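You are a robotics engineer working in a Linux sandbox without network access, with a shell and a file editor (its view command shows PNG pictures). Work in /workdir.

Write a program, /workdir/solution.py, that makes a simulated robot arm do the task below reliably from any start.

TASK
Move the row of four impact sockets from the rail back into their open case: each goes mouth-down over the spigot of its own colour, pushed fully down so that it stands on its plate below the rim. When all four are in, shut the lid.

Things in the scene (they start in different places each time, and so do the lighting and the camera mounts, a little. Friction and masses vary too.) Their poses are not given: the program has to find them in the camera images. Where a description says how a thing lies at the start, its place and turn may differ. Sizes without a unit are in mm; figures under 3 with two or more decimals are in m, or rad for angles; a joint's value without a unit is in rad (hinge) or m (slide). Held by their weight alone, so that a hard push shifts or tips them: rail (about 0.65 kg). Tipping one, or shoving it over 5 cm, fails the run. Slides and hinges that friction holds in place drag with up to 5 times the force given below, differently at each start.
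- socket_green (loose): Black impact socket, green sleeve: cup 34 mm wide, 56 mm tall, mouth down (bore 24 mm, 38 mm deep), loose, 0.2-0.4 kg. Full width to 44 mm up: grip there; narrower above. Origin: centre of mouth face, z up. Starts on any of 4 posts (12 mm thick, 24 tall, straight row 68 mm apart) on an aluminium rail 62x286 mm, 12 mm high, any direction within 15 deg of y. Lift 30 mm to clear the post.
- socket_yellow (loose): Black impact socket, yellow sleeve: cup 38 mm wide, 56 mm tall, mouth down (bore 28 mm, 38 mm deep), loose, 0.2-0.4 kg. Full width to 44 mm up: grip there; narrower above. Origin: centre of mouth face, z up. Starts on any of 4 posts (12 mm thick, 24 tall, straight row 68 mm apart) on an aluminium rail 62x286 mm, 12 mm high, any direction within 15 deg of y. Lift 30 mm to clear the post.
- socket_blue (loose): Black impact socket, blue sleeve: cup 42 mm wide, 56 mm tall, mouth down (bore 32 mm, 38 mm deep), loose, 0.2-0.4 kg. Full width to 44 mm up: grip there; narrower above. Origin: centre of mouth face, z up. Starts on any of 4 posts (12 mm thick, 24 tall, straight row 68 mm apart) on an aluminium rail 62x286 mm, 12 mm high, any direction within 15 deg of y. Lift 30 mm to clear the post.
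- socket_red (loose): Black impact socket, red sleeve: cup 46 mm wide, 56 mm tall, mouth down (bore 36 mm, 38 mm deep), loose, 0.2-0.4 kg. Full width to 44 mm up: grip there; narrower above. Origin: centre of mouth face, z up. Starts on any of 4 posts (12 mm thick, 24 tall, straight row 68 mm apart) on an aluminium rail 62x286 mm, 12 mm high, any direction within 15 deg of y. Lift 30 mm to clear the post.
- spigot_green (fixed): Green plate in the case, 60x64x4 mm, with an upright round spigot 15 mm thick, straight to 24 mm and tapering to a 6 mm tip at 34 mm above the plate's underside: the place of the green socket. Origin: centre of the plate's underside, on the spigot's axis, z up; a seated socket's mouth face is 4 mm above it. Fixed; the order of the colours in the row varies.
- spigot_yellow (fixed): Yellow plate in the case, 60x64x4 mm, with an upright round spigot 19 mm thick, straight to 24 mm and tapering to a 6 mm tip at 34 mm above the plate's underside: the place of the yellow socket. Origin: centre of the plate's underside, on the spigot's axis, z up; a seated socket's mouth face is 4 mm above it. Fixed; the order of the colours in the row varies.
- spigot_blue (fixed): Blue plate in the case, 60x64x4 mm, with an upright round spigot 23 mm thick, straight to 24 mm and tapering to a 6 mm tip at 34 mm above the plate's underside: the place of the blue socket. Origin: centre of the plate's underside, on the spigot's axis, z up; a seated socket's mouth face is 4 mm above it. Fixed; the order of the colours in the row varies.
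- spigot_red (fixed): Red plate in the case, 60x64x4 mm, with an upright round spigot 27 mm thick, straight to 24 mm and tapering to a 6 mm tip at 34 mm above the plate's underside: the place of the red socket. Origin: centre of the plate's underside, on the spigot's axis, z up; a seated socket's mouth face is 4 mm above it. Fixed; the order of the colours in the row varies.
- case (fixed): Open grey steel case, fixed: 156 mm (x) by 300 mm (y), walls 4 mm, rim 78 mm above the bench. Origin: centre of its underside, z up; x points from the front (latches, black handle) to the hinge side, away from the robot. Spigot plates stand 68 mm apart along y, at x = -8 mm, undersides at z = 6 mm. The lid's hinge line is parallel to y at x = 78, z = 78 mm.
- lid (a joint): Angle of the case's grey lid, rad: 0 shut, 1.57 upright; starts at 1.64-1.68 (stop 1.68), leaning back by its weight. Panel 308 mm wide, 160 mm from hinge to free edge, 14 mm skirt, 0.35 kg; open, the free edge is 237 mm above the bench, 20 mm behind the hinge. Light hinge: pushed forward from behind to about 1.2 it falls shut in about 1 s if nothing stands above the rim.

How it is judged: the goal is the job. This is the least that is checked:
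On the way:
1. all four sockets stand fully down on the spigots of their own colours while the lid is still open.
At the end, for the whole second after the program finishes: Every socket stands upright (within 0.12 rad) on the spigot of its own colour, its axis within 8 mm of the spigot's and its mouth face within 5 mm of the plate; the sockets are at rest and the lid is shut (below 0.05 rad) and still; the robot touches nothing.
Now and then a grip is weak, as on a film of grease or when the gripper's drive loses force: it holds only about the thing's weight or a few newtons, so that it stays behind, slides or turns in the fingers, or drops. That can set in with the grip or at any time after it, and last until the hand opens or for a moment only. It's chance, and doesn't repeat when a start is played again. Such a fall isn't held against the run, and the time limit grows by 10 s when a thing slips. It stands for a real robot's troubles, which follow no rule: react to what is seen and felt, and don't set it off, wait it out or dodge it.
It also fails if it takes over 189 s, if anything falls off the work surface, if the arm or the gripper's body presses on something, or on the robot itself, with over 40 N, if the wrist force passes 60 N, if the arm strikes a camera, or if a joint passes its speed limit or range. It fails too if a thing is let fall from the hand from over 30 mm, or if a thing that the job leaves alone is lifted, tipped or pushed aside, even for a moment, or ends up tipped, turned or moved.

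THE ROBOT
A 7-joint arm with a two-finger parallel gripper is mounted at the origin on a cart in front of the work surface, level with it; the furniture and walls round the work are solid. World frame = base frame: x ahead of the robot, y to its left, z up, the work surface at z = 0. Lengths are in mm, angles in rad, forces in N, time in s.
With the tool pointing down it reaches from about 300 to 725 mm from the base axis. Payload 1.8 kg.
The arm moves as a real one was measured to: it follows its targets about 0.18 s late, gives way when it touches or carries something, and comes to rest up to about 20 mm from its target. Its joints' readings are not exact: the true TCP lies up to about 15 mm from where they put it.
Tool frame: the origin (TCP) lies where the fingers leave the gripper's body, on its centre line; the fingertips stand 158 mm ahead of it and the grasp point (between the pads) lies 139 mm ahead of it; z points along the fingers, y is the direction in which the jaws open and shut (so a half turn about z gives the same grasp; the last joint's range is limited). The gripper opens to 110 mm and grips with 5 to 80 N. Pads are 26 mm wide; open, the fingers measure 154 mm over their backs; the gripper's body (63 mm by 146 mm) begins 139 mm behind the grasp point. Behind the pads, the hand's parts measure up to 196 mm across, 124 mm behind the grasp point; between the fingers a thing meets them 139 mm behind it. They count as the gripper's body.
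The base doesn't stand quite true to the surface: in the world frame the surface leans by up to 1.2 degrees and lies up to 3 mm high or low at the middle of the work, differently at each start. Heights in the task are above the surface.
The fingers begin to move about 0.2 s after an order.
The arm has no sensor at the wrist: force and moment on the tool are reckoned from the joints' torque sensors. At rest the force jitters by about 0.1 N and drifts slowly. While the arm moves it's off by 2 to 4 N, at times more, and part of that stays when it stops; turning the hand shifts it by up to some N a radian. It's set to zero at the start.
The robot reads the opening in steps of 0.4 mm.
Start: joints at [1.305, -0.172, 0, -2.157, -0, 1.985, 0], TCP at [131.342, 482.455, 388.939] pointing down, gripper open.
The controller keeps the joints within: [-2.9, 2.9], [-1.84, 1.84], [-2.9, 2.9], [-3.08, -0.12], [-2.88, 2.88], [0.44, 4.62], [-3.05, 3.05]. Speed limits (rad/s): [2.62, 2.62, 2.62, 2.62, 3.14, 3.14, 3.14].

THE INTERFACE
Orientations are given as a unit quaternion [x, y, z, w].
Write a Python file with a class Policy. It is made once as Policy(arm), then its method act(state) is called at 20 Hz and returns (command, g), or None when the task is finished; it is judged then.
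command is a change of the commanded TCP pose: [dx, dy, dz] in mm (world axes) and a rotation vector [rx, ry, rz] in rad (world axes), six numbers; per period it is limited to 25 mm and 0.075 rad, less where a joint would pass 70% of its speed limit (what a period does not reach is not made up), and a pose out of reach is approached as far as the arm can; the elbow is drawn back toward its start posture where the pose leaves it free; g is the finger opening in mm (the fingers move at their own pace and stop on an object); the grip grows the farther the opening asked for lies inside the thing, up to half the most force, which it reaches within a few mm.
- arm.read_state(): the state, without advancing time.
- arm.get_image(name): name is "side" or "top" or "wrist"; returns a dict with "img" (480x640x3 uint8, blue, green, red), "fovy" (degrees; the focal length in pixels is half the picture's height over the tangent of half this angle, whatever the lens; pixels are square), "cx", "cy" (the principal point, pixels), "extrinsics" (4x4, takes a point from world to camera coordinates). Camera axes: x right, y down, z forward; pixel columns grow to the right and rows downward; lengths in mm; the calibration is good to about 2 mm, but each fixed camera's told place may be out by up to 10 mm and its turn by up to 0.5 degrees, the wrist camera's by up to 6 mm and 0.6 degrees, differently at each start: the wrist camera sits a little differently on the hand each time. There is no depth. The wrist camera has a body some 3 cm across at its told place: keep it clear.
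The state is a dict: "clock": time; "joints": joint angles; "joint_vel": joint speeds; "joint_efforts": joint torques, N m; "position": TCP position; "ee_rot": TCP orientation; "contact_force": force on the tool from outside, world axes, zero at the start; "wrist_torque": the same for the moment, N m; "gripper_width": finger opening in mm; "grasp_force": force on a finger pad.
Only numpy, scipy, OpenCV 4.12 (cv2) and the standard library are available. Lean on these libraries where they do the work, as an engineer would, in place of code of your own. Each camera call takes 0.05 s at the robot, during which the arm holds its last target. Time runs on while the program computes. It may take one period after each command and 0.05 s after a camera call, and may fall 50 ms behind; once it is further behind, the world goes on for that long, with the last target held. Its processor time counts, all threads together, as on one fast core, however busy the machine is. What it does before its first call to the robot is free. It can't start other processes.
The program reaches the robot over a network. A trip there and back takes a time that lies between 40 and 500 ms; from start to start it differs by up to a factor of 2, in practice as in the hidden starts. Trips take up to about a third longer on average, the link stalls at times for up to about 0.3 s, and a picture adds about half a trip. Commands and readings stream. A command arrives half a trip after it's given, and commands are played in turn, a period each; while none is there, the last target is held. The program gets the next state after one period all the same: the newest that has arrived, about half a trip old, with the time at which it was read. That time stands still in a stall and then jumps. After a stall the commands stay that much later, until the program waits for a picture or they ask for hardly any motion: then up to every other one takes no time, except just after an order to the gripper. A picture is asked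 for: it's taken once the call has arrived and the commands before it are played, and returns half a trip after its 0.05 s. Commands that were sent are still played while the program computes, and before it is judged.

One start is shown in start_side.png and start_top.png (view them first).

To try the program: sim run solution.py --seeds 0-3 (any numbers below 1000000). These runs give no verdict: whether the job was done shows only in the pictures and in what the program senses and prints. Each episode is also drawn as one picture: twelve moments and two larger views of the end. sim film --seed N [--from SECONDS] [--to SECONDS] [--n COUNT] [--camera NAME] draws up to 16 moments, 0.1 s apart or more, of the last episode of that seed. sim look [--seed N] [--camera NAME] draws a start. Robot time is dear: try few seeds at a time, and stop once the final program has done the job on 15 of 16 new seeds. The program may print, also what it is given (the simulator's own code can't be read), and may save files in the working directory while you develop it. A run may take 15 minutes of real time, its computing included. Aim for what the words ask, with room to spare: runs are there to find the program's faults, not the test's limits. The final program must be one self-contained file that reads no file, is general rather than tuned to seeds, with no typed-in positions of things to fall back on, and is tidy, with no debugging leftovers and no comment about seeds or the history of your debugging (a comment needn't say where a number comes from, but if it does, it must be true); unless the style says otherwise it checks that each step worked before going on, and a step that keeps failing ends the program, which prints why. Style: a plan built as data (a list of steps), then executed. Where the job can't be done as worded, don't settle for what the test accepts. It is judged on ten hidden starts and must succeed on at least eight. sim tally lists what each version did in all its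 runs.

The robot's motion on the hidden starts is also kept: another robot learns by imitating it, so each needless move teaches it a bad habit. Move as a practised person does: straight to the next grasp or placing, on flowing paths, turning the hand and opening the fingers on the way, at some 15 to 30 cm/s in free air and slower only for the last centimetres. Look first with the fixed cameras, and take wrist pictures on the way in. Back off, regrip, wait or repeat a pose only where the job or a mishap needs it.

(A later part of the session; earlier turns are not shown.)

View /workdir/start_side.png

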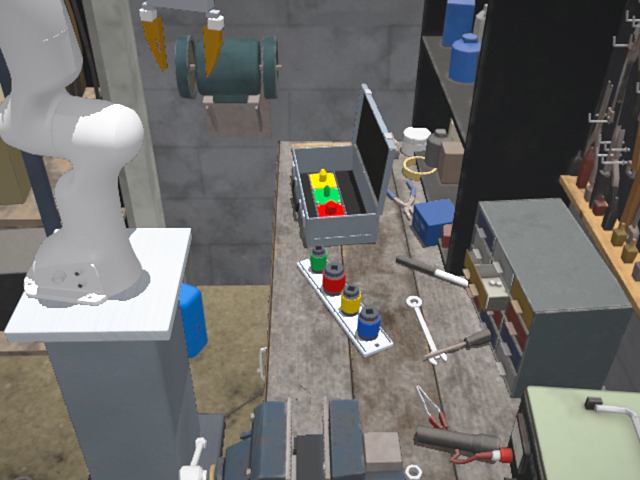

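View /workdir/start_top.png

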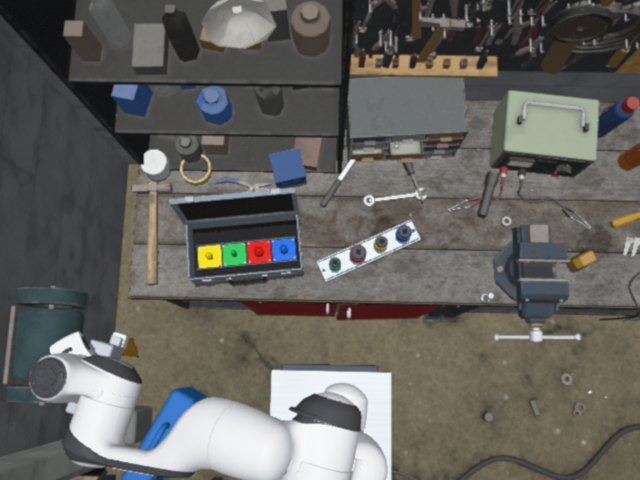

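```bash
cd /workdir; cp solution.py v1_solution.py; python3 - <<'E'
s=open('solution.py').read()
head=s[:s.index("# ---------------------------------------------------------------- motion")]
head=head.replace("from scipy.spatial.transform import Rotation, Slerp","from scipy.spatial.transform import Rotation")
a=head.index("# Sockets, rail and case"); b=head.index("class Pose:")
head=head[:a]+'''# Sockets
RADIUS = {"green": 17.0, "yellow": 19.0, "blue": 21.0, "red": 23.0}
SOCKET_HEIGHT, SHOULDER = 56.0, 44.0
CAP_SHARE = 0.74            # radius of the narrow top, as a share of the full radius
DRIVE_HALF = 6.35           # half the side of the dark square in the top
SLEEVE_SPAN = (7.0, 41.0)   # heights above the mouth between which the sleeve shows
SLEEVE_INSET = (0.5, 1.3)   # how far its outer and inner edges appear inside the full radius

# Rail and case
PITCH, RAIL_HALF, RAIL_TOP, POST_HEIGHT = 68.0, (31.0, 143.0), 12.0, 24.0
PLATE_X, PLATE_TOP, PLATE_HALF, SPIGOT_HEIGHT = -8.0, 10.0, (30.0, 32.0), 30.0
CASE_HALF, WALL, RIM = (78.0, 150.0), 4.0, 78.0
LID_OPEN, LID_LENGTH, LID_HALF, LID_SKIRT = 1.68, 160.0, 154.0, 14.0
LID_EDGE_X, LID_EDGE_Z = 98.0, 237.0

# Hand
GRASP_POINT = 139.0         # ahead of the TCP
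TIP, PAD_HALF = 19.0, 13.0  # fingertips ahead of the grasp point; half a pad's width
GRIP_HEIGHT = 31.0          # grasp point above the mouth of a held socket
CARRY_HEIGHT = 143.0        # grasp point above the bench when a socket is carried
HIGH = 300.0                # grasp point above the bench when passing over the open lid
MAX_LEAN = 0.9              # of the fingers from the vertical
SQUEEZE = 14.0              # how far inside a socket the fingers are ordered
FIRM_GRIP, BUMP = 30.0, 12.0

# Motion
PERIOD = 0.05
FAST, BRISK, MEDIUM, SLOW, TURN_RATE = 270.0, 200.0, 140.0, 60.0, 1.2
MAX_TRIES = 6

# Vision
HUE = {"green": (55, 82), "yellow": (23, 38), "blue": (98, 122), "red": (-10, 8), "finger": (12, 22)}
MIN_CHROMA = 22
EDGE_WEIGHT = 0.6           # 1/px: trust in one edge point, against the doubt in a guess

X, Y, Z = np.eye(3)


# ---------------------------------------------------------------- geometry

'''+head[b:]
head=head.replace("chroma > 22","chroma > MIN_CHROMA").replace("window > 22","window > MIN_CHROMA").replace("inner > 22","inner > MIN_CHROMA").replace("(colour) > 22","(colour) > MIN_CHROMA")
head=head.replace("    tip = FINGERTIP - GRASP_POINT\n\n","\n").replace("y, tip","y, TIP")
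head=head.replace('''def unit(v):''','''def attitude_of(pose):
    """A hand's orientation as its lean (about x and y) and its yaw; going straight from one
    such triple to another never takes the wrist past its stop."""
    lean = turn_between(-Z, pose.axis)
    return np.r_[lean.as_rotvec()[:2], Pose(pose.p, lean.inv() * pose.r).yaw]


def hand_poses(rows):
    """Hand poses from rows of position and attitude."""
    leans = Rotation.from_rotvec(np.c_[rows[:, 3:5], np.zeros(len(rows))])
    turns = leans * Rotation.from_rotvec(rows[:, 5:] * Z) * turn(X, np.pi)
    return [Pose(p, r) for p, r in zip(rows[:, :3], turns)]


def turn_between(a, b):
    return Rotation.align_vectors(b, a)[0]


def angle_between(a, b):
    return np.arccos(np.clip(np.dot(a, b), -1, 1))


def unit(v):''')
r=head[head.index("def ring("):head.index("def socket_body")]
head=head.replace(r,"").replace("# ---------------------------------------------------------------- vision",r+'''def sleeve_centre(socket):
    return socket.apply(np.mean(SLEEVE_SPAN) * Z)


def socket_at(centre, axis):
    """Pose of a socket with its sleeve about this centre and its top toward axis."""
    return Pose(centre - np.mean(SLEEVE_SPAN) * axis, turn_between(Z, axis))


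# ---------------------------------------------------------------- vision''')
head=head.replace('''def colour_blobs(picture, colour, z, smallest, largest):
    """Centres, on the plane at height z, of the patches of a colour with an area (mm2) in the range."""
    _, _, stats, centres = cv2.connectedComponentsWithStats(np.uint8(picture.tint(colour) > MIN_CHROMA))''','''def drive_square(picture, socket, reach):
    """Look for the dark square in a socket's top, within reach (mm) of where this pose puts it.
    Returns the contrast of its weakest side (0 to 1)."""
    shade = np.float32(picture.hsv[..., 2]) + 5
    steps = np.arange(-reach, reach + 0.1, 1.0)
    centres = np.array([[x, y, SOCKET_HEIGHT] for x in steps for y in steps])
    side = np.array([[[DRIVE_HALF + gap, along, 0] for along in (-3.5, 0, 3.5)] for gap in (-1.5, 1.5)])
    angles = np.add.outer(np.arange(9) * np.pi / 18, np.arange(4) * np.pi / 2).ravel()
    squares = np.array([turn(Z, a).apply(side.reshape(-1, 3)) for a in angles]).reshape(-1, 3)
    pixels = picture.project(socket.apply((centres[:, None] + squares).reshape(-1, 3)))
    shades = sample(shade, pixels.reshape(len(centres), -1, 2), outside=1.0).reshape(-1, 4, 2, 3)
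    return np.median(1 - shades[:, :, 0] / shades[:, :, 1], axis=2).min(1).max()


def black_ends(picture, colour, socket):
    """How well the picture's edges bear out the outline of a lying socket's two black ends."""
    shade = np.log(np.float32(picture.hsv[..., 2]) + 10)
    radius, contrasts = RADIUS[colour] - SLEEVE_INSET[1], []
    for size, span in ((radius, (0, SLEEVE_SPAN[0])), (CAP_SHARE * RADIUS[colour], (SHOULDER, SOCKET_HEIGHT))):
        rims = np.vstack([ring(size, z, 20) for z in span])
        _, points, normals = silhouette(picture, socket, colour, rims)
        beyond = (points[:, 2] < SLEEVE_SPAN[0] - 3) | (points[:, 2] > SHOULDER + 4)
        rays = picture.project(socket.apply(points[beyond]))[:, None] + np.arange(-2, 3)[:, None] * normals[beyond, None]
        profile = sample(shade, rays, outside=np.nan)
        contrasts.extend(np.abs(profile[:, 2:] - profile[:, :-2]).max(1))
    return np.mean(np.minimum(np.nan_to_num(contrasts), 0.3))


def locate_socket(picture, colour, centres, floor):
    """Find a socket of unknown attitude near one of some guessed places (on the plane z = floor + its radius)."""
    model, hidden = sleeve_outline(colour), picture.hidden()
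    axes = [Z] + [turn(Z, heading).apply(X) for heading in np.arange(6) * np.pi / 6]
    best = Fit(None, 0.0)
    for centre, axis in itertools.product(centres, axes):
        guess = align(picture, model, socket_at(centre, axis), 25)
        seen = fit(picture, model, guess, [8, 8, 8, 0.3, 0.3, 0], hidden, (10, 6, 3, 2))
        if seen.support > best.support and -12 < sleeve_centre(seen.pose)[2] - floor - RADIUS[colour] < 70:
            best = seen
    if best.pose is None:
        return best
    # The sleeve looks the same from both ends, so the black parts must tell which end is the top.
    centre = sleeve_centre(best.pose)
    axis = best.pose.axis * np.sign(best.pose.axis @ (picture.camera.p - centre))
    facing, averted = socket_at(centre, axis), socket_at(centre, -axis)
    if angle_between(axis, unit(picture.camera.p - centre)) < 0.9:
        top_faces_camera = drive_square(picture, facing, 4) > 0.12
    else:
        top_faces_camera = black_ends(picture, colour, facing) > black_ends(picture, colour, averted)
    return Fit(facing if top_faces_camera else averted, best.support)


def colour_blobs(picture, colour, z, smallest, largest, ignore=None):
    """Centres, on the plane at height z, of the patches of a colour with an area (mm2) in the range.
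    ignore: corners of a surface to leave out."""
    mask = np.uint8(picture.tint(colour) > MIN_CHROMA)
    if ignore is not None:
        cv2.fillConvexPoly(mask, np.int32(np.round(picture.project(ignore))), 0)
    _, _, stats, centres = cv2.connectedComponentsWithStats(mask)''')
head=head.replace('''def sleeve_outline(colour):''','''def silhouette(picture, pose, colour, corners):
    """Outline of the convex body with these corners."""
    hull = corners[cv2.convexHull(np.float32(picture.project(pose.apply(corners))), returnPoints=False)[:, 0]]
    return along_edges(picture, pose, colour, hull, np.roll(hull, 1, 0), corners.mean(0), 3.0)


def sleeve_outline(colour):''')
a=head.index("        hull = rims[cv2");b=head.index("        eye = pose.inv()")
head=head[:a]+head[b:]
head=head.replace("return found + [Outline(colour, border, unit(inward))]","return [silhouette(picture, pose, colour, rims), Outline(colour, border, unit(inward))]")
head=head.replace('''    square = np.array([[1, 1, 0], [1, -1, 0], [-1, -1, 0], [-1, 1, 0]]) * [*PLATE_HALF, 0]
''','').replace('''            centre = np.array([PLATE_X, y, PLATE_TOP])
            corners = square + centre
            found.append(along_edges(picture, pose, colour, corners, np.roll(corners, 1, 0), centre, 4.0))''','''            corners = plate_corners(y)
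            found.append(along_edges(picture, pose, colour, corners, np.roll(corners, 1, 0), corners.mean(0), 4.0))''').replace('''def plate_outline(slots):''','''def plate_corners(y, margin=0.0):
    half = np.add(PLATE_HALF, margin)
    return np.array([[1, 1, 0], [1, -1, 0], [-1, -1, 0], [-1, 1, 0]]) * [*half, 0] + [PLATE_X, y, PLATE_TOP]


def plate_outline(slots):''')

mid=s[s.index("# ---------------------------------------------------------------- motion"):s.index("# ---------------------------------------------------------------- the job")]
a=mid.index("class Mishap");b=mid.index("class Hand")
mid=mid[:a]+mid[b:]
a=mid.index("        poses, times = [self.goal]");b=mid.index("            if watch():")
mid=mid[:a]+'''        knots = np.array([np.r_[p.p, attitude_of(p)] for p in (self.goal, *(pose for pose, _ in legs))])
        spans = np.diff(knots, axis=0)
        durations = np.maximum(np.linalg.norm(spans[:, :3], axis=1) / [speed for _, speed in legs],
                               np.linalg.norm(spans[:, 3:], axis=1) / TURN_RATE)
        times = np.r_[0, np.cumsum(durations + 1e-6)]
        clock = np.arange(-4, times[-1] / PERIOD + 5) * PERIOD
        path = np.array([np.interp(clock, times, column) for column in knots.T]).T
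        for window in (7, 3):
            path = uniform_filter1d(path, window, axis=0, mode="nearest")
        for goal in hand_poses(path[1:]):
            yield self._tick(goal, free())
'''+mid[b:]
mid=mid.replace('''    def look(self''','''    @property
    def grip(self):
        return self.state["grasp_force"]

    def feeler(self):
        """A test for the hand being pushed up harder than it is now."""
        rest = self.force[2]
        return lambda limit=BUMP: self.force[2] - rest > limit

    def look(self''')

clear='''# ---------------------------------------------------------------- clearance

Solid = namedtuple("Solid", "pose half")  # half sizes: (x, y, z) of a box or (radius, z) of a cylinder


def upright_solid(base, half, height):
    return Solid(base * Pose(height / 2 * Z), (*half, height / 2))


def walls(base, half, height):
    """The four walls of a tray: at -x, -y, +y and +x."""
    x, y, t = half[0] - WALL / 2, half[1] - WALL / 2, WALL / 2
    places = (([-x, 0, 0], (t, y)), ([0, -y, 0], (x, t)), ([0, y, 0], (x, t)), ([x, 0, 0], (t, y)))
    return [upright_solid(base * Pose(place), size, height) for place, size in places]


def hand_points(opening):
    """Points on the hand and wrist, about the grasp point."""
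    fingers = [[x, side * (opening / 2 + share * min(2 + 0.45 * up, 43)), TIP - up]
               for up in (0, 8, 16, 28, 40, 55, 70, 90, 115, 140)
               for x in (-PAD_HALF, 0, PAD_HALF) for side in (-1, 1) for share in (0, 1)]
    body = list(itertools.product((-32, 32), np.linspace(-73, 73, 7), -GRASP_POINT - np.arange(0, 100, 30)))
    camera = list(itertools.product((50, 88), (-28, 10), (-185, -220)))
    return np.vstack([fingers, body, camera, *(ring(55, z, 10) for z in (-260, -310, -360))])


def clearances(poses, points, solids):
    """For each pose of a body (a cloud of points), its least distance to the solids."""
    world = np.array([pose.apply(points) for pose in poses], np.float32)
    least = np.full(len(poses), np.inf)
    for pose, half in solids:
        local = np.abs((world - np.float32(pose.p)) @ np.float32(pose.r.as_matrix()))
        x, y, z = local.transpose(2, 0, 1)
        beyond = [v - h for v, h in zip((x, y, z) if len(half) == 3 else (np.hypot(x, y), z), half)]
        distance = np.sqrt(sum(np.maximum(b, 0) ** 2 for b in beyond)) + np.minimum(np.maximum.reduce(beyond), 0)
        least = np.minimum(least, distance.min(1))
    return least


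def strain(hand):
    """How awkward a hand pose is for the arm: zero when it is comfortable."""
    wrist = hand.p - 350 * hand.axis
    reach = np.hypot(*wrist[:2])
    twist = abs(attitude_of(hand)[2] - np.arctan2(wrist[1], wrist[0]))
    excess = [(370 - reach) / 40, (reach - 640) / 40, (wrist[0] - 590) / 30, (twist - 2.4) / 0.2,
              (angle_between(hand.axis, -Z) - MAX_LEAN) / 0.05]
    return np.sum(np.maximum(excess, 0))


def resting_tilt(held):
    """For a socket held so, the tilt nearest to upright in which the hand can set it down:
    0 (mouth down), pi/2 (on its side) or pi (mouth up)."""
    pitch = angle_between(held.axis, -Z)
    return next(tilt for tilt in (0, np.pi / 2, np.pi) if pitch - tilt < MAX_LEAN)


Grasp = namedtuple("Grasp", "pose width opening")


def way_in(grasp):
    """The two hand poses that lead to a grasp: well off it, and just above it."""
    jaws = grasp.r.apply(Y)
    near = grasp.shifted(40 * unit(Z - jaws * jaws[2]))
    return near.shifted(-50 * grasp.axis), near


def plan_grasp(colour, socket, solids, yaw):
    """The grasp of a fallen socket that keeps clear of the solids and brings it nearest to upright,
    turning the hand little from yaw."""
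    radius, axis = RADIUS[colour], socket.axis
    floor = socket_body(colour, socket)[:, 2].min()
    headings = [turn(Z, a).apply(X) for a in np.arange(24) * np.pi / 12]
    options = []
    if abs(axis[2]) > 0.7:  # standing: any heading of the jaws, the hand leaning between them
        for heading, lean in itertools.product(headings, (0, -0.8, 0.8) if axis[2] < 0 else (0,)):
            jaws = unit(heading - axis * (heading @ axis))
            options.append((jaws, turn(jaws, lean).apply(-axis * np.sign(axis[2])), 2 * radius))
    else:                   # lying: across the sleeve or, where there is no room for that, end to end
        level = unit(np.cross(axis, Z))
        for sign, roll in itertools.product((-1, 1), (0, -0.2, 0.2, -0.4, 0.4, -0.6, 0.6)):
            jaws = turn(axis, roll).apply(sign * level)
            down = unit(jaws * jaws[2] - Z)
            options += [(jaws, turn(jaws, lean).apply(down), 2 * radius) for lean in (0, -0.4, 0.4, -0.8, 0.8)]
            options.append((sign * axis, turn(axis, roll).apply(unit(axis * axis[2] - Z)), SOCKET_HEIGHT))
    best, least = None, np.inf
    for width in {option[2] for option in options}:
        poses, costs = [], []
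        for jaws, ahead, _ in (option for option in options if option[2] == width):
            pose = Pose(socket.apply((SOCKET_HEIGHT / 2 - 2) * Z), Rotation.from_matrix(np.c_[np.cross(jaws, ahead), jaws, ahead]))
            tips = pose.apply([[x, y * (width / 2 + 8), TIP] for x in (-PAD_HALF, PAD_HALF) for y in (-1, 1)])
            pose = pose.shifted(-ahead * max(0, floor + 6 - tips[:, 2].min()) / abs(ahead[2]))
            regrips = resting_tilt(pose.inv() * socket) / (np.pi / 2) + 0.3 * (width == SOCKET_HEIGHT)
            poses.append(pose)
            costs.append(regrips + strain(pose) + 0.3 * angle_between(ahead, -Z) + abs(jaws[2])
                         + 0.1 * abs(attitude_of(pose)[2] - yaw))
        for gap, penalty in ((26, 0.0), (14, 0.4)):
            sweep = [p for pose in poses for p in (pose, pose.shifted(20 * Z), *way_in(pose))]
            room = clearances(sweep, hand_points(width + gap), solids).reshape(-1, 4).min(1)
            total = np.array(costs) + penalty + 0.4 * np.maximum(5 - room, 0)
            if total.min() < least:
                best, least = Grasp(poses[total.argmin()], width, width + gap), total.min()
    return best


'''

job='''# ---------------------------------------------------------------- the job

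Step = namedtuple("Step", "action colour", defaults=[None])


class Mishap(Exception):
    """A step did not work. The remedy lists the steps to take next (by default, the same step again)."""

    def __init__(self, reason, *remedy):
        super().__init__(reason)
        self.remedy = list(remedy)


class Policy:
    def __init__(self, arm):
        self.hand = Hand(arm)
        self.case = self.rail = None    # poses
        self.slots = self.posts = None  # colour -> y of its spigot in the case, and of its post on the rail
        self.side = 1                   # +1 or -1: the end of the case (along y) at which the rail lies
        self.sockets = {}               # colour -> pose of a socket that rests at a known place
        self.grasp = self.held = None   # the present grasp, and the pose of its socket in the hand
        self.sighted = False            # whether the wrist camera has corrected the top camera's layout
        self.commands = self.execute([Step("survey")])

    def act(self, state):
        self.hand.state = state
        return next(self.commands, None)

    def execute(self, plan):
        """Run the steps in turn. Steps that one returns, or that its mishap calls for, come next
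        and replace those still planned for the same socket."""
        tries = Counter()
        while plan:
            step, *plan = plan
            name = " ".join(filter(None, step))
            tries[step] += 1
            try:
                sequel = yield from getattr(self, step.action)(*filter(None, step[1:]))
            except Mishap as mishap:
                print(f"{self.hand.state['clock']:.1f} s, {name}: {mishap}")
                sequel = mishap.remedy or [step]
            if sequel and tries[step] >= MAX_TRIES:
                print(f"Giving up: '{name}' did not succeed in {MAX_TRIES} tries.")
                return
            if sequel:
                plan = sequel + [s for s in plan if s.colour is None or s.colour != step.colour]
        print(f"Done after {self.hand.state['clock']:.1f} s: all sockets seated, lid shut.")

    def note(self, *a):
        pass

    # ---- the scene

    def seat(self, colour):
        """Pose of a socket that stands fully down on its spigot."""
        return self.case * Pose([PLATE_X, self.slots[colour], PLATE_TOP])

    def across(self, row):
        """Hand orientation with the jaws across a row and the camera on the rail's side, off the lid."""
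        return pointing_down(row.yaw + self.side * np.pi / 2)

    def in_case(self, x, y, z):
        """Hand pose at a point of the case's frame, square to the case."""
        return Pose(self.case.apply([x, y, z]), self.across(self.case))

    def on_post(self, socket):
        offsets = [socket.p - self.rail.apply([0, y, RAIL_TOP]) for y in self.posts.values()]
        return socket.axis[2] > 0.98 and np.linalg.norm(offsets, axis=1).min() < 22

    def solids(self, but=None):
        """Everything known that the hand must keep clear of, but for one socket."""
        lid = self.case * Pose([CASE_HALF[0], 0, RIM], turn(Y, LID_OPEN)) * Pose([-LID_LENGTH / 2, 0, -LID_SKIRT])
        lid_half = (LID_LENGTH / 2, LID_HALF)
        return [*walls(self.case, CASE_HALF, RIM), *walls(lid, lid_half, LID_SKIRT)[:3],
                upright_solid(lid * Pose((LID_SKIRT - WALL) * Z), lid_half, 2 * WALL),
                upright_solid(self.case * Pose(PLATE_X * X), (PLATE_HALF[0] + WALL, 2 * PITCH), PLATE_TOP),
                upright_solid(self.rail, RAIL_HALF, RAIL_TOP),
                *(upright_solid(self.rail * Pose([0, y, RAIL_TOP]), (6,), POST_HEIGHT) for y in self.posts.values()),
                *(upright_solid(self.seat(c), (r - 9.5,), SPIGOT_HEIGHT) for c, r in RADIUS.items()),
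                *(upright_solid(p, (RADIUS[c],), SOCKET_HEIGHT) for c, p in self.sockets.items() if c != but)]

    def route(self, start, end, opening):
        """Legs from start to end: straight if that is clear, else in line with the spigots, else higher up."""
        points, solids, bench = hand_points(opening), self.solids(), self.case.p[2]
        gate = self.case.apply([PLATE_X, self.side * (CASE_HALF[1] + 40), 0])
        first, last = (np.r_[p.p, attitude_of(p)] for p in (start, end))
        share = np.linalg.norm((gate - start.p)[:2]) / sum(np.linalg.norm((gate - p.p)[:2]) for p in (start, end))
        middle = first + share * (last - first)
        middle[:2] = gate[:2]
        options = [[first, last], [first, middle, last]]
        options += [[first, *(np.r_[k[:2], max(k[2], bench + z), k[3:]] for k in (first, last)), last] for z in (220, HIGH)]
        needed = min(14, clearances([start, end], points, solids).min() - 2)
        for knots in options:
            samples = np.vstack([np.linspace(a, b, 12) for a, b in zip(knots, knots[1:])])
            if clearances(hand_poses(samples), points, solids).min() > needed:
                break
        return [(pose, FAST) for pose in hand_poses(np.array(knots[1:]))]

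    def travel(self, end, opening):
        """Legs that take the hand up out of where it is and on to end."""
        start, legs = self.hand.goal, []
        height = min(end.p[2], self.case.p[2] + CARRY_HEIGHT)
        if start.p[2] < self.case.p[2] + RIM + TIP:
            start = way_in(start)[1]
            legs = [(start, MEDIUM)]
            start = start.at_height(max(height, self.case.p[2] + RIM + TIP + 25))
            legs.append((start, BRISK))
        return legs + self.route(start, end, opening)

    # ---- perception

    def see_case(self, picture, reach, bodies=()):
        bodies = [*bodies, *(socket_body(c, pose) for c, pose in self.sockets.items())]
        model = plate_outline(self.slots)
        seen = fit(picture, model, align(picture, model, self.case, reach), [10, 10, 5, 0.005, 0.005, 0.01],
                   picture.hidden(bodies), (12, 6, 3, 2))
        self.note("case", seen, self.case)
        if seen.support > 0.08:
            seated = [c for c, pose in self.sockets.items() if np.linalg.norm(pose.p - self.seat(c).p) < 1]
            self.case = seen.pose
            self.sockets.update({c: self.seat(c) for c in seated})
        return seen.support > 0.08

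    def see_held(self, picture, colour):
        """Measure how the socket sits in the fingers; it may have slid or turned between them."""
        model, hidden, best = sleeve_outline(colour), picture.hidden(), Fit(None, 0.0)
        for slide, swing in itertools.product((0, 12, 24), (0, -0.3, 0.3)):
            guess = picture.hand * Pose(slide * Z, turn(Y, swing)) * self.held
            seen = fit(picture, model, guess, [4, 4, 4, 0.08, 0.08, 0], hidden)
            if seen.support > best.support + 0.03:
                best = seen
            if slide == swing == 0 and best.support > 0.2:
                break
        self.note("held", best if best.pose else seen, picture.hand * self.held)
        if best.support > 0.12:
            self.held = picture.hand.inv() * best.pose

    def is_seated(self, picture, colour):
        contrast = drive_square(picture, self.seat(colour), 7)
        self.note("seated " + colour, contrast * 100)
        return contrast > 0.1

    def search(self, picture, colour):
        """Pose of a socket anywhere in a wrist picture, or None."""
        floor = self.case.p[2]
        centres = colour_blobs(picture, colour, floor + RADIUS[colour] + 5, 40, 3000,
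                               self.case.apply(plate_corners(self.slots[colour], 3)))
        centres = [c for c in centres if abs(self.case.inv().apply(c)[0]) < 220]
        centres.sort(key=lambda c: np.linalg.norm(c - picture.hand.p))
        seen = locate_socket(picture, colour, centres[:4], floor)
        if seen.pose: self.note("search " + colour, seen, self.seat(colour))
        return seen.pose if seen.support > 0.45 else None

    # ---- steps

    def survey(self):
        """Find the case and the sockets with the top camera, and lay out the plan."""
        top = self.hand.look("top")
        row, self.slots, misfit = best_row({c: colour_blobs(top, c, PLATE_TOP, 2000, 6000) for c in RADIUS})
        if misfit > 12:
            raise Mishap("the row of plates is not in view")
        self.case = row * Pose([-PLATE_X, 0, -PLATE_TOP])
        candidates = {}
        for colour, radius in RADIUS.items():
            # Seen from above, a sleeve is a crescent on the camera's side of the socket.
            crescents = colour_blobs(top, colour, RAIL_TOP + np.mean(SLEEVE_SPAN) + 8, 25, 1500)
            points = crescents + 0.7 * radius * unit((crescents - top.camera.p) * [1, 1, 0])
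            candidates[colour] = [p for p in points if np.linalg.norm(p[:2]) < 800]
        row, self.posts, misfit = best_row(candidates)
        if misfit > 20:
            raise Mishap("the row of sockets is not in view")
        self.rail = row.at_height(0)
        self.sockets = {c: Pose(self.rail.apply([0, y, RAIL_TOP])) for c, y in self.posts.items()}
        self.side = np.sign(self.rail.p[1] - self.case.p[1])
        if not self.hand.calibrate_camera():
            raise Mishap("the wrist camera does not show the fingers")
        yield from ()
        order = sorted(self.posts, key=lambda c: self.side * self.posts[c])  # nearest to the case first
        return [Step("fly_in", order[0]), *(Step(action, c) for c in order for action in ("pick", "place")),
                Step("inspect"), Step("shut_lid")]

    def fly_in(self, colour):
        """Go from the start to above the first socket, passing well in front of the lid if it is on the way."""
        hand = self.hand
        hand.opening = 2 * RADIUS[colour] + 30
        points = [self.sockets[colour].p + (CARRY_HEIGHT - RAIL_TOP) * Z]
        if self.side * (hand.goal.p[1] - self.case.p[1]) < 0:
            points.insert(0, self.case.apply([-35, self.side * CASE_HALF[1], 180]))
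        marks = np.cumsum(np.linalg.norm(np.diff([hand.goal.p, *points], axis=0), axis=1))
        yaws = np.interp(marks, [0, marks[-1]], [hand.goal.yaw, self.rail.yaw + self.side * np.pi / 2])
        yield from hand.move([(Pose(p, pointing_down(yaw)), FAST) for p, yaw in zip(points, yaws)])

    def choose_grasp(self, colour):
        socket, width = self.sockets[colour], 2 * RADIUS[colour]
        if self.on_post(socket):
            return Grasp(Pose(socket.p + GRIP_HEIGHT * Z, self.across(self.rail)), width, width + 30)
        return plan_grasp(colour, socket, self.solids(but=colour), attitude_of(self.hand.goal)[2])

    def approach(self, grasp):
        """Go to just off a grasp, opening the fingers once they have room."""
        hand, solids, points = self.hand, self.solids(), hand_points(grasp.opening)

        def open_on_the_way():
            if hand.opening != grasp.opening and clearances([hand.goal, hand.pose], points, solids).min() > 20:
                hand.opening = grasp.opening
        end = way_in(grasp.pose)[0]
        if np.linalg.norm(end.p - hand.goal.p) > 20 or (end.r * hand.goal.r.inv()).magnitude() > 0.15:
            yield from hand.move(self.travel(end, hand.opening), open_on_the_way)
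        hand.opening = grasp.opening

    def pick(self, colour):
        """Go to a socket, sight it, and grip it."""
        hand, guess, model = self.hand, self.sockets[colour], sleeve_outline(colour)
        standing = self.on_post(guess)
        grasp = self.choose_grasp(colour)
        yield from self.approach(grasp)
        picture = hand.look()
        swing = 0.01 if standing else 0.1
        seen = fit(picture, model, align(picture, model, guess, 25 if self.sighted else 50),
                   [10, 10, 8, swing, swing, 0], picture.hidden())
        self.note("socket " + colour, seen, guess)
        if seen.support < 0.35:
            raise Mishap("the socket is not where it was", Step("find", colour))
        if not self.sighted:
            shift, self.sighted = seen.pose.p - guess.p, True
            self.case, self.rail = self.case.shifted(shift), self.rail.shifted(shift)
            self.sockets = {c: pose.shifted(shift) for c, pose in self.sockets.items()}
        socket = self.sockets[colour] = seen.pose
        if angle_between(socket.axis, guess.axis) > 0.25:
            raise Mishap("the socket lies otherwise than it seemed", Step("pick", colour), Step("place", colour))
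        if standing:
            grasp = grasp._replace(pose=Pose(socket.p + GRIP_HEIGHT * Z, grasp.pose.r))
        else:
            grasp = grasp._replace(pose=grasp.pose.shifted(sleeve_centre(socket) - sleeve_centre(guess)))
        near = way_in(grasp.pose)[1]
        last_bit = grasp.pose.shifted(0.4 * (near.p - grasp.pose.p))
        legs = [(near, MEDIUM), (last_bit, 110 if standing else SLOW), (grasp.pose, SLOW if standing else SLOW / 2)]
        if (yield from hand.move(legs, hand.feeler())):
            raise Mishap("the fingers met something on the way down", Step("find", colour))
        if not standing:
            yield from hand.wait(0.5, trimming=True)
        hand.opening = grasp.width - SQUEEZE
        yield from hand.wait(1.5, lambda: hand.grip > 5 and hand.width < grasp.width + 1)
        self.note("grip", hand.width, hand.grip, hand.pose.p - grasp.pose.p, np.degrees(attitude_of(grasp.pose)), grasp.width, grasp.opening)
        self.grasp = grasp
        if abs(hand.width - grasp.width + 2) > 6:
            yield from self.let_go()
            raise Mishap("the fingers did not close on the socket", Step("find", colour))
        self.held = self.gripped(socket)
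        if resting_tilt(self.held) > 0:
            return [Step("set_down", colour), Step("pick", colour), Step("place", colour)]

    def gripped(self, socket):
        """Pose in the hand of a socket that the pads have just centred and squared."""
        held = self.hand.pose.inv() * socket
        end_to_end = abs(held.axis[1]) > 0.7
        axis = unit(held.axis * ([0, 1, 0] if end_to_end else [1, 0, 1]))
        middle = held.apply(SOCKET_HEIGHT / 2 * Z) * [1, 0, 1]
        return Pose(middle - SOCKET_HEIGHT / 2 * axis, turn_between(Z, axis))

    def lost(self):
        return self.hand.width < self.grasp.width - SQUEEZE + 3

    def let_go(self):
        self.hand.opening = min(self.grasp.opening, self.grasp.width + 18)
        yield from self.hand.wait(0.15)

    def carry(self, colour, end):
        """Lift the gripped socket and take it to end, minding the grip."""
        hand, start, origin = self.hand, self.hand.goal, self.sockets.pop(colour, None)
        grips = deque([np.inf] * 3, maxlen=3)

        def trouble():
            grips.append(hand.grip)
            barely_lifted = origin is not None and np.linalg.norm(hand.goal.p - start.p) < 28
            return self.lost() or (barely_lifted and max(grips) < FIRM_GRIP)
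        if not (yield from hand.move(self.travel(end, self.grasp.width), trouble,
                                     lambda: origin is None or hand.pose.p[2] > start.p[2] + 35)):
            return
        if not self.lost():
            yield from hand.move([(start, SLOW)])
            yield from self.let_go()
            yield from hand.wait(1.0, lambda: hand.width > self.grasp.width + 5)
            hand.opening = self.grasp.width - SQUEEZE
            yield from hand.wait(1.5, lambda: hand.grip > 5 and hand.width < self.grasp.width + 1)
            self.sockets[colour] = origin
            raise Mishap("the grip was weak, gripped again", *self.onward(colour))
        yield from self.let_go()
        raise Mishap("the socket slipped out", Step("find", colour))

    def onward(self, colour):
        """The steps that take the held socket to its spigot."""
        detour = [Step("set_down", colour), Step("pick", colour)] if resting_tilt(self.held) > 0 else []
        return [*detour, Step("place", colour)]

    def holding_over(self, socket, rows):
        """The hand pose that puts the held socket in this pose, turned about the vertical so that the
        jaws lie across one of the rows (yaws): the clearest and easiest for the arm."""
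        hand = Pose([0, 0, 0], turn_between(self.held.axis, socket.axis))
        options = []
        for yaw in rows:
            turned = turn(Z, yaw) * hand.r
            options.append(Pose(socket.p - turned.apply(self.held.p), turned))
        return options

    def placing_pose(self, colour):
        """The hand pose that seats the held socket: jaws across the case, the hand leaning as the grasp needs."""
        lean = turn(Y, np.arctan2(self.held.axis[0], -self.held.axis[2]))
        turns = [turn(Z, flip) * self.across(self.case) * lean for flip in (0, np.pi)]
        options = [Pose(self.seat(colour).p - r.apply(self.held.p), r) for r in turns]
        room = clearances(options, hand_points(self.grasp.width + 18), self.solids(but=colour) [:-0 or None])
        yaw = attitude_of(self.hand.goal)[2]
        costs = [strain(p) + 0.4 * max(2 - free, 0) + 0.3 * abs(attitude_of(p)[2] - yaw) for p, free in zip(options, room)]
        return options[int(np.argmin(costs))]

    def place(self, colour):
        """Carry the held socket to its spigot, sight both, and push it home."""
        hand, rise = self.hand, CARRY_HEIGHT - GRIP_HEIGHT - PLATE_TOP
        yield from self.carry(colour, self.placing_pose(colour).shifted(rise * Z))
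        picture = hand.look()
        self.see_held(picture, colour)
        if not self.see_case(picture, 30, [socket_body(colour, picture.hand * self.held)]):
            raise Mishap("the plates are not in view")
        if resting_tilt(self.held) > 0:
            raise Mishap("the socket has turned in the fingers", *self.onward(colour))
        down, bumped = self.placing_pose(colour), hand.feeler()
        if (down.r * hand.goal.r.inv()).magnitude() > 0.25:
            raise Mishap("the socket has turned in the fingers")
        legs = [(down.shifted(75 * Z), MEDIUM), (down.shifted((SPIGOT_HEIGHT + 12) * Z), 110), (down.shifted(-5 * Z), SLOW)]
        yield from hand.move(legs, lambda: self.lost() or bumped(), lambda: hand.pose.p[2] > down.p[2] + SPIGOT_HEIGHT)
        yield from hand.wait(1.0, lambda: self.lost() or bumped() or hand.pose.p[2] < down.p[2] + (5 if bumped(4) else 1))
        self.note("seat", hand.pose.p - down.p, hand.force)
        if self.lost():
            yield from self.let_go()
            raise Mishap("the socket slipped out", Step("find", colour))
        if hand.pose.p[2] > down.p[2] + 10:
            raise Mishap("the socket did not go fully down")
        yield from self.let_go()
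        self.sockets[colour] = self.seat(colour)

    def set_down(self, colour):
        """Put a socket that can't be seated from this grasp on the bench beside the rail, for a better one."""
        hand, held, tilt = self.hand, self.held, resting_tilt(self.held)
        pitch = np.arctan2(held.axis[0], -held.axis[2])
        end_to_end = abs(held.axis[1]) > 0.7
        lean = turn(Y, 0 if end_to_end else pitch - np.sign(pitch) * tilt)
        along = self.rail.inv().apply(self.case.apply([0, self.side * (CASE_HALF[1] + 150), 0]))[1]
        spot = min((self.rail.apply([x, along, 0]) for x in (-80, 80)),
                   key=lambda p: abs(self.case.inv().apply(p)[0] - 15))
        yaws = [0] if end_to_end else [-np.pi / 2, np.pi / 2]
        options = []
        for r in (pointing_down(self.rail.yaw + yaw) * lean for yaw in yaws):
            body = socket_body(colour, Pose([0, 0, 0], r) * held)
            options.append(Pose(spot - [*body.mean(0)[:2], body[:, 2].min() + 1], r))
        yaw = attitude_of(hand.goal)[2]
        down = min(options, key=lambda p: strain(p) + 0.1 * abs(attitude_of(p)[2] - yaw))
        yield from self.carry(colour, down.at_height(self.case.p[2] + CARRY_HEIGHT))
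        bumped = hand.feeler()
        yield from hand.move([(down.shifted(20 * Z), MEDIUM), (down.shifted(-8 * Z), SLOW / 2)],
                             lambda: self.lost() or bumped(8), lambda: hand.pose.p[2] > down.p[2] + 15)
        yield from hand.wait(0.5, lambda: bumped(8))
        self.note("down", hand.pose.p - down.p, hand.force, np.degrees(attitude_of(down)))
        lost = self.lost()
        yield from self.let_go()
        if lost:
            raise Mishap("the socket slipped out", Step("find", colour))
        self.sockets[colour] = down * held

    def find(self, colour):
        """Look for a socket that is not where it should be: from here first, then from higher up."""
        hand = self.hand
        self.sockets.pop(colour, None)
        hand.opening = 2 * RADIUS[colour] + 18
        here = hand.goal.at_height(max(hand.goal.p[2], self.case.p[2] + CARRY_HEIGHT))
        y = self.case.inv().apply(here.p)[1]
        views = [self.in_case(PLATE_X, at, HIGH) for at in (y + self.side * 30, self.side * 330, -self.side * 70)]
        for view in (here, *views):
            if np.linalg.norm(view.p - hand.goal.p) > 15:
                yield from hand.move(self.travel(view, hand.opening))
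            yield from hand.wait(0.3, trimming=True)
            picture = hand.look()
            if self.is_seated(picture, colour):
                self.sockets[colour] = self.seat(colour)
                return None
            socket = self.search(picture, colour)
            if socket is not None:
                self.sockets[colour] = socket
                return [Step("pick", colour), Step("place", colour)]
        raise Mishap("the socket is nowhere to be seen")

    def inspect(self):
        """On the way up to the lid, check that every socket stands on its spigot."""
        hand = self.hand
        view = self.in_case(PLATE_X + 12, self.side * -10, LID_EDGE_Z + TIP + 26)
        yield from hand.move(self.travel(view, hand.opening))
        picture = hand.look()
        self.see_case(picture, 12)
        astray = [c for c in RADIUS if not self.is_seated(picture, c)]
        if astray:
            raise Mishap(f"{' and '.join(astray)} not seated", *(Step("find", c) for c in astray), Step("inspect"))

    def shut_lid(self):
        """Hook the far finger behind the lid's edge, draw it forward until it falls, and see that it did."""
        hand = self.hand
        hand.opening = 100
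        behind, y = LID_EDGE_X + 16 - hand.opening / 2, self.side * -10
        over, low = LID_EDGE_Z + TIP + 26, LID_EDGE_Z + TIP - 28
        stroke = [(behind, over), (behind, low), (behind - 110, low), (behind - 125, low + 30)]
        if (yield from hand.move([(self.in_case(x, y, z), MEDIUM) for x, z in stroke], hand.feeler())):
            yield from hand.move([(hand.goal.at_height(self.case.p[2] + over), MEDIUM)])
            raise Mishap("the finger met the lid's edge")
        yield from hand.wait(0.8)
        picture = hand.look()
        plates = {c: picture.project(self.case.apply(plate_corners(at, -6))) for c, at in self.slots.items()}
        if sum(np.sum(sample(picture.tint(c), corners) > 2 * MIN_CHROMA) for c, corners in plates.items()) > 1:
            raise Mishap("the lid is still open")
'''
a=job.index("    def holding_over");b=job.index("    def placing_pose")
job=job[:a]+job[b:]
job=job.replace(" [:-0 or None]","")
open('solution.py','w').write(head+clear+mid+job)
E
cat > t3.py <<'E'
import pickle,glob,cv2,numpy as np,time,sys
from solution import *
import solution as S
np.set_printoptions(precision=2,suppress=True,linewidth=200)
class Arm:
    def __init__(s,d): s.d=d
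    def read_state(s): return s.d['st']
    def get_image(s,n): return s.d[n]
def load(n):
    log,pics=pickle.load(open(glob.glob('d/r_*%s.pkl'%n)[0],'rb'));d={'st':log[0][0],'top':pics[0],'wrist':pics[1]};p=Policy(Arm(d));list(p.survey())
    def look(i): d['wrist']=pics[i];return p.hand.look()
    return p,look,pics
def draw(im,pic,c,s):
    for r,z,col in((RADIUS[c]-1,0,(255,0,255)),(RADIUS[c]*.74,56,(255,255,0))):
        cv2.polylines(im,[np.int32(pic.project(s.apply(ring(r,z)))*16)],True,col,1,cv2.LINE_AA,4)
if __name__=='__main__':
  ims=[]
  for n,ix,c in [('9270',(-4,-3),'yellow'),('4406',(-4,-3),'yellow'),('8111',(-4,-3),'red'),('8704',(-4,-3),'red'),('1053',(-4,-3),'yellow'),('9947',(-4,-3),'blue'),('1060',(-4,-3),'blue'),('0495',(3,-2),'red'),('5284',(5,-2),'blue'),('9490',(5,-2),'red'),('9902',(5,-2),'red'),('9547',(3,-2),'red')]:
    p,look,pics=load(n)
    p.see_case(look(ix[1]),45)
    for i in ix:
        pic=look(i);p.note=lambda tag,f,*a:print('    ',tag,f.support if isinstance(f,Fit) else f)
        t=time.time();s=p.search(pic,c);t=time.time()-t;im=pics[i]['img'].copy()
        print(n,i,c,'%.2f s'%t,None if s is None else (p.case.inv().apply(sleeve_centre(s)),s.axis,'sq %.2f'%drive_square(pic,s,4),'ends %.3f %.3f'%(black_ends(pic,c,s),black_ends(pic,c,socket_at(sleeve_centre(s),-s.axis)))))
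        if s is not None:
            draw(im,pic,c,s);u,v=pic.project(sleeve_centre(s));ims.append(cv2.resize(cv2.getRectSubPix(im,(110,110),(u,v)),None,fx=3,fy=3))
            p.sockets={};p.sockets[c]=s;t=time.time();g=p.choose_grasp(c);print('      grasp %.2f s'%(time.time()-t),np.degrees(attitude_of(g.pose)),g.width,g.opening,'tilt',resting_tilt(g.pose.inv()*s),'room',clearances([g.pose],hand_points(g.opening),p.solids(c)))
  while len(ims)%6: ims.append(ims[0]*0)
  cv2.imwrite('m.png',np.vstack([np.hstack(ims[i:i+6]) for i in range(0,len(ims),6)]))
E
python3 t3.py
```

View /workdir/m.png

```text
     search yellow 0.5316455696202531
9270 -4 yellow 0.07 s (array([ -51.09, -182.08,   25.83]), array([-0.92, -0.4 , -0.01]), 'sq 0.00', 'ends 0.171 0.129')
      grasp 0.09 s [39.48 -9.1  16.67] 38.0 64.0 tilt 1.5707963267948966 room [9.44]
     search yellow 0.5316455696202531
9270 -3 yellow 0.06 s (array([ -49.15, -183.38,   26.58]), array([-0.92, -0.39, -0.05]), 'sq 0.01', 'ends 0.198 0.156')
      grasp 0.09 s [39.63 -8.27 17.9 ] 38.0 64.0 tilt 1.5707963267948966 room [9.88]
     search yellow 0.1375
4406 -4 yellow 0.08 s None
     search yellow 0.27848101265822783
4406 -3 yellow 0.06 s None
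     search red 0.5125
8111 -4 red 0.06 s (array([-60.26, 208.48,  27.48]), array([-0.26,  0.97, -0.01]), 'sq 0.01', 'ends 0.141 0.053')
      grasp 0.12 s [-44.3  -11.77 104.88] 46.0 72.0 tilt 0 room [34.36]
     search red 0.5125
8111 -3 red 0.09 s (array([-59.47, 206.35,  28.54]), array([-0.25,  0.97, -0.01]), 'sq 0.02', 'ends 0.164 0.054')
      grasp 0.08 s [-44.37 -11.51 104.54] 46.0 72.0 tilt 0 room [32.23]
     search red 0.8
8704 -4 red 0.22 s (array([-29.21, 274.36,  30.11]), array([ 0.02, -0.03, -1.  ]), 'sq 0.01', 'ends 0.200 0.214')
      grasp 0.07 s [-45.99  10.9   74.28] 46.0 72.0 tilt 1.5707963267948966 room [15.72]
     search red 0.7721518987341772
8704 -3 red 0.20 s (array([-28.84, 272.41,  30.9 ]), array([ 0.02, -0.03, -1.  ]), 'sq 0.01', 'ends 0.292 0.279')
      grasp 0.07 s [-46.12  11.17  74.39] 46.0 72.0 tilt 1.5707963267948966 room [16.5]
     search yellow 0.620253164556962
1053 -4 yellow 0.06 s (array([ 99.01, 186.9 ,  25.38]), array([ 0.61,  0.78, -0.15]), 'sq -0.01', 'ends 0.132 0.108')
      grasp 0.09 s [ 0.    0.   51.92] 38.0 64.0 tilt 1.5707963267948966 room [6.04]
     search yellow 0.6582278481012658
1053 -3 yellow 0.10 s (array([100.74, 184.94,  25.22]), array([ 0.6 ,  0.79, -0.14]), 'sq -0.01', 'ends 0.133 0.102')
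      grasp 0.09 s [ 0.    0.   52.74] 38.0 64.0 tilt 1.5707963267948966 room [4.95]
     search blue 0.5769230769230769
9947 -4 blue 0.06 s (array([-50.47,  25.74,  24.07]), array([-0.02,  1.  , -0.07]), 'sq 0.01', 'ends 0.104 0.076')
      grasp 0.08 s [-45.73 -10.53  87.24] 42.0 56.0 tilt 0 room [-1.66]
     search blue 0.7848101265822784
9947 -3 blue 0.06 s (array([-51.62,  23.1 ,  22.51]), array([-0.03,  1.  , -0.03]), 'sq 0.01', 'ends 0.107 0.076')
      grasp 0.10 s [ 24.38 -20.66 -82.93] 42.0 68.0 tilt 1.5707963267948966 room [2.05]
     search blue 0.12658227848101267
1060 -4 blue 0.06 s None
     search blue 0.4430379746835443
1060 -3 blue 0.05 s None
     search red 0.41025641025641024
0495 3 red 0.07 s None
     search red 0.7974683544303798
0495 -2 red 0.06 s (array([50.14, 21.04, 32.77]), array([-0.01, -0.02, -1.  ]), 'sq 0.01', 'ends 0.257 0.300')
      grasp 0.08 s [ 22.   -39.26  30.32] 46.0 72.0 tilt 1.5707963267948966 room [-1.68]
     search blue 0.189873417721519
5284 5 blue 0.06 s None
     search blue 0.7341772151898734
5284 -2 blue 0.16 s (array([-50.82, -10.48,  23.23]), array([-0.12, -0.99,  0.  ]), 'sq 0.01', 'ends 0.104 0.083')
      grasp 0.09 s [-24.17  -8.09  81.01] 42.0 68.0 tilt 1.5707963267948966 room [3.04]
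     search red 0.5949367088607594
9490 5 red 0.23 s (array([-37.05,  19.65,  28.36]), array([-0.04,  0.08,  1.  ]), 'sq 0.22', 'ends 0.135 0.117')
      grasp 0.03 s [ -4.72  -2.56 -15.13] 46.0 72.0 tilt 0 room [-1.38]
     search red 0.46835443037974683
9490 -2 red 0.11 s (array([-48.92,  96.76,  26.74]), array([ 0.  , -0.14, -0.99]), 'sq 0.01', 'ends 0.208 0.158')
      grasp 0.08 s [ 36.27  11.24 104.06] 46.0 72.0 tilt 1.5707963267948966 room [-3.29]
     search red 0.4125
9902 5 red 0.12 s None
     search red 0.7564102564102564
9902 -2 red 0.11 s (array([-51.78, -81.51,  23.37]), array([0.04, 1.  , 0.01]), 'sq 0.01', 'ends 0.136 0.065')
      grasp 0.09 s [-46.42  -6.93  82.71] 46.0 72.0 tilt 0 room [5.49]
     search red 0.32051282051282054
9547 3 red 0.12 s None
     search red 0.7341772151898734
9547 -2 red 0.06 s (array([49.13, 56.85, 24.51]), array([ 0.11,  0.99, -0.01]), 'sq 0.00', 'ends 0.107 0.056')
      grasp 0.09 s [ -2.88 -22.74  -6.31] 56.0 82.0 tilt 1.5707963267948966 room [7.43]
```

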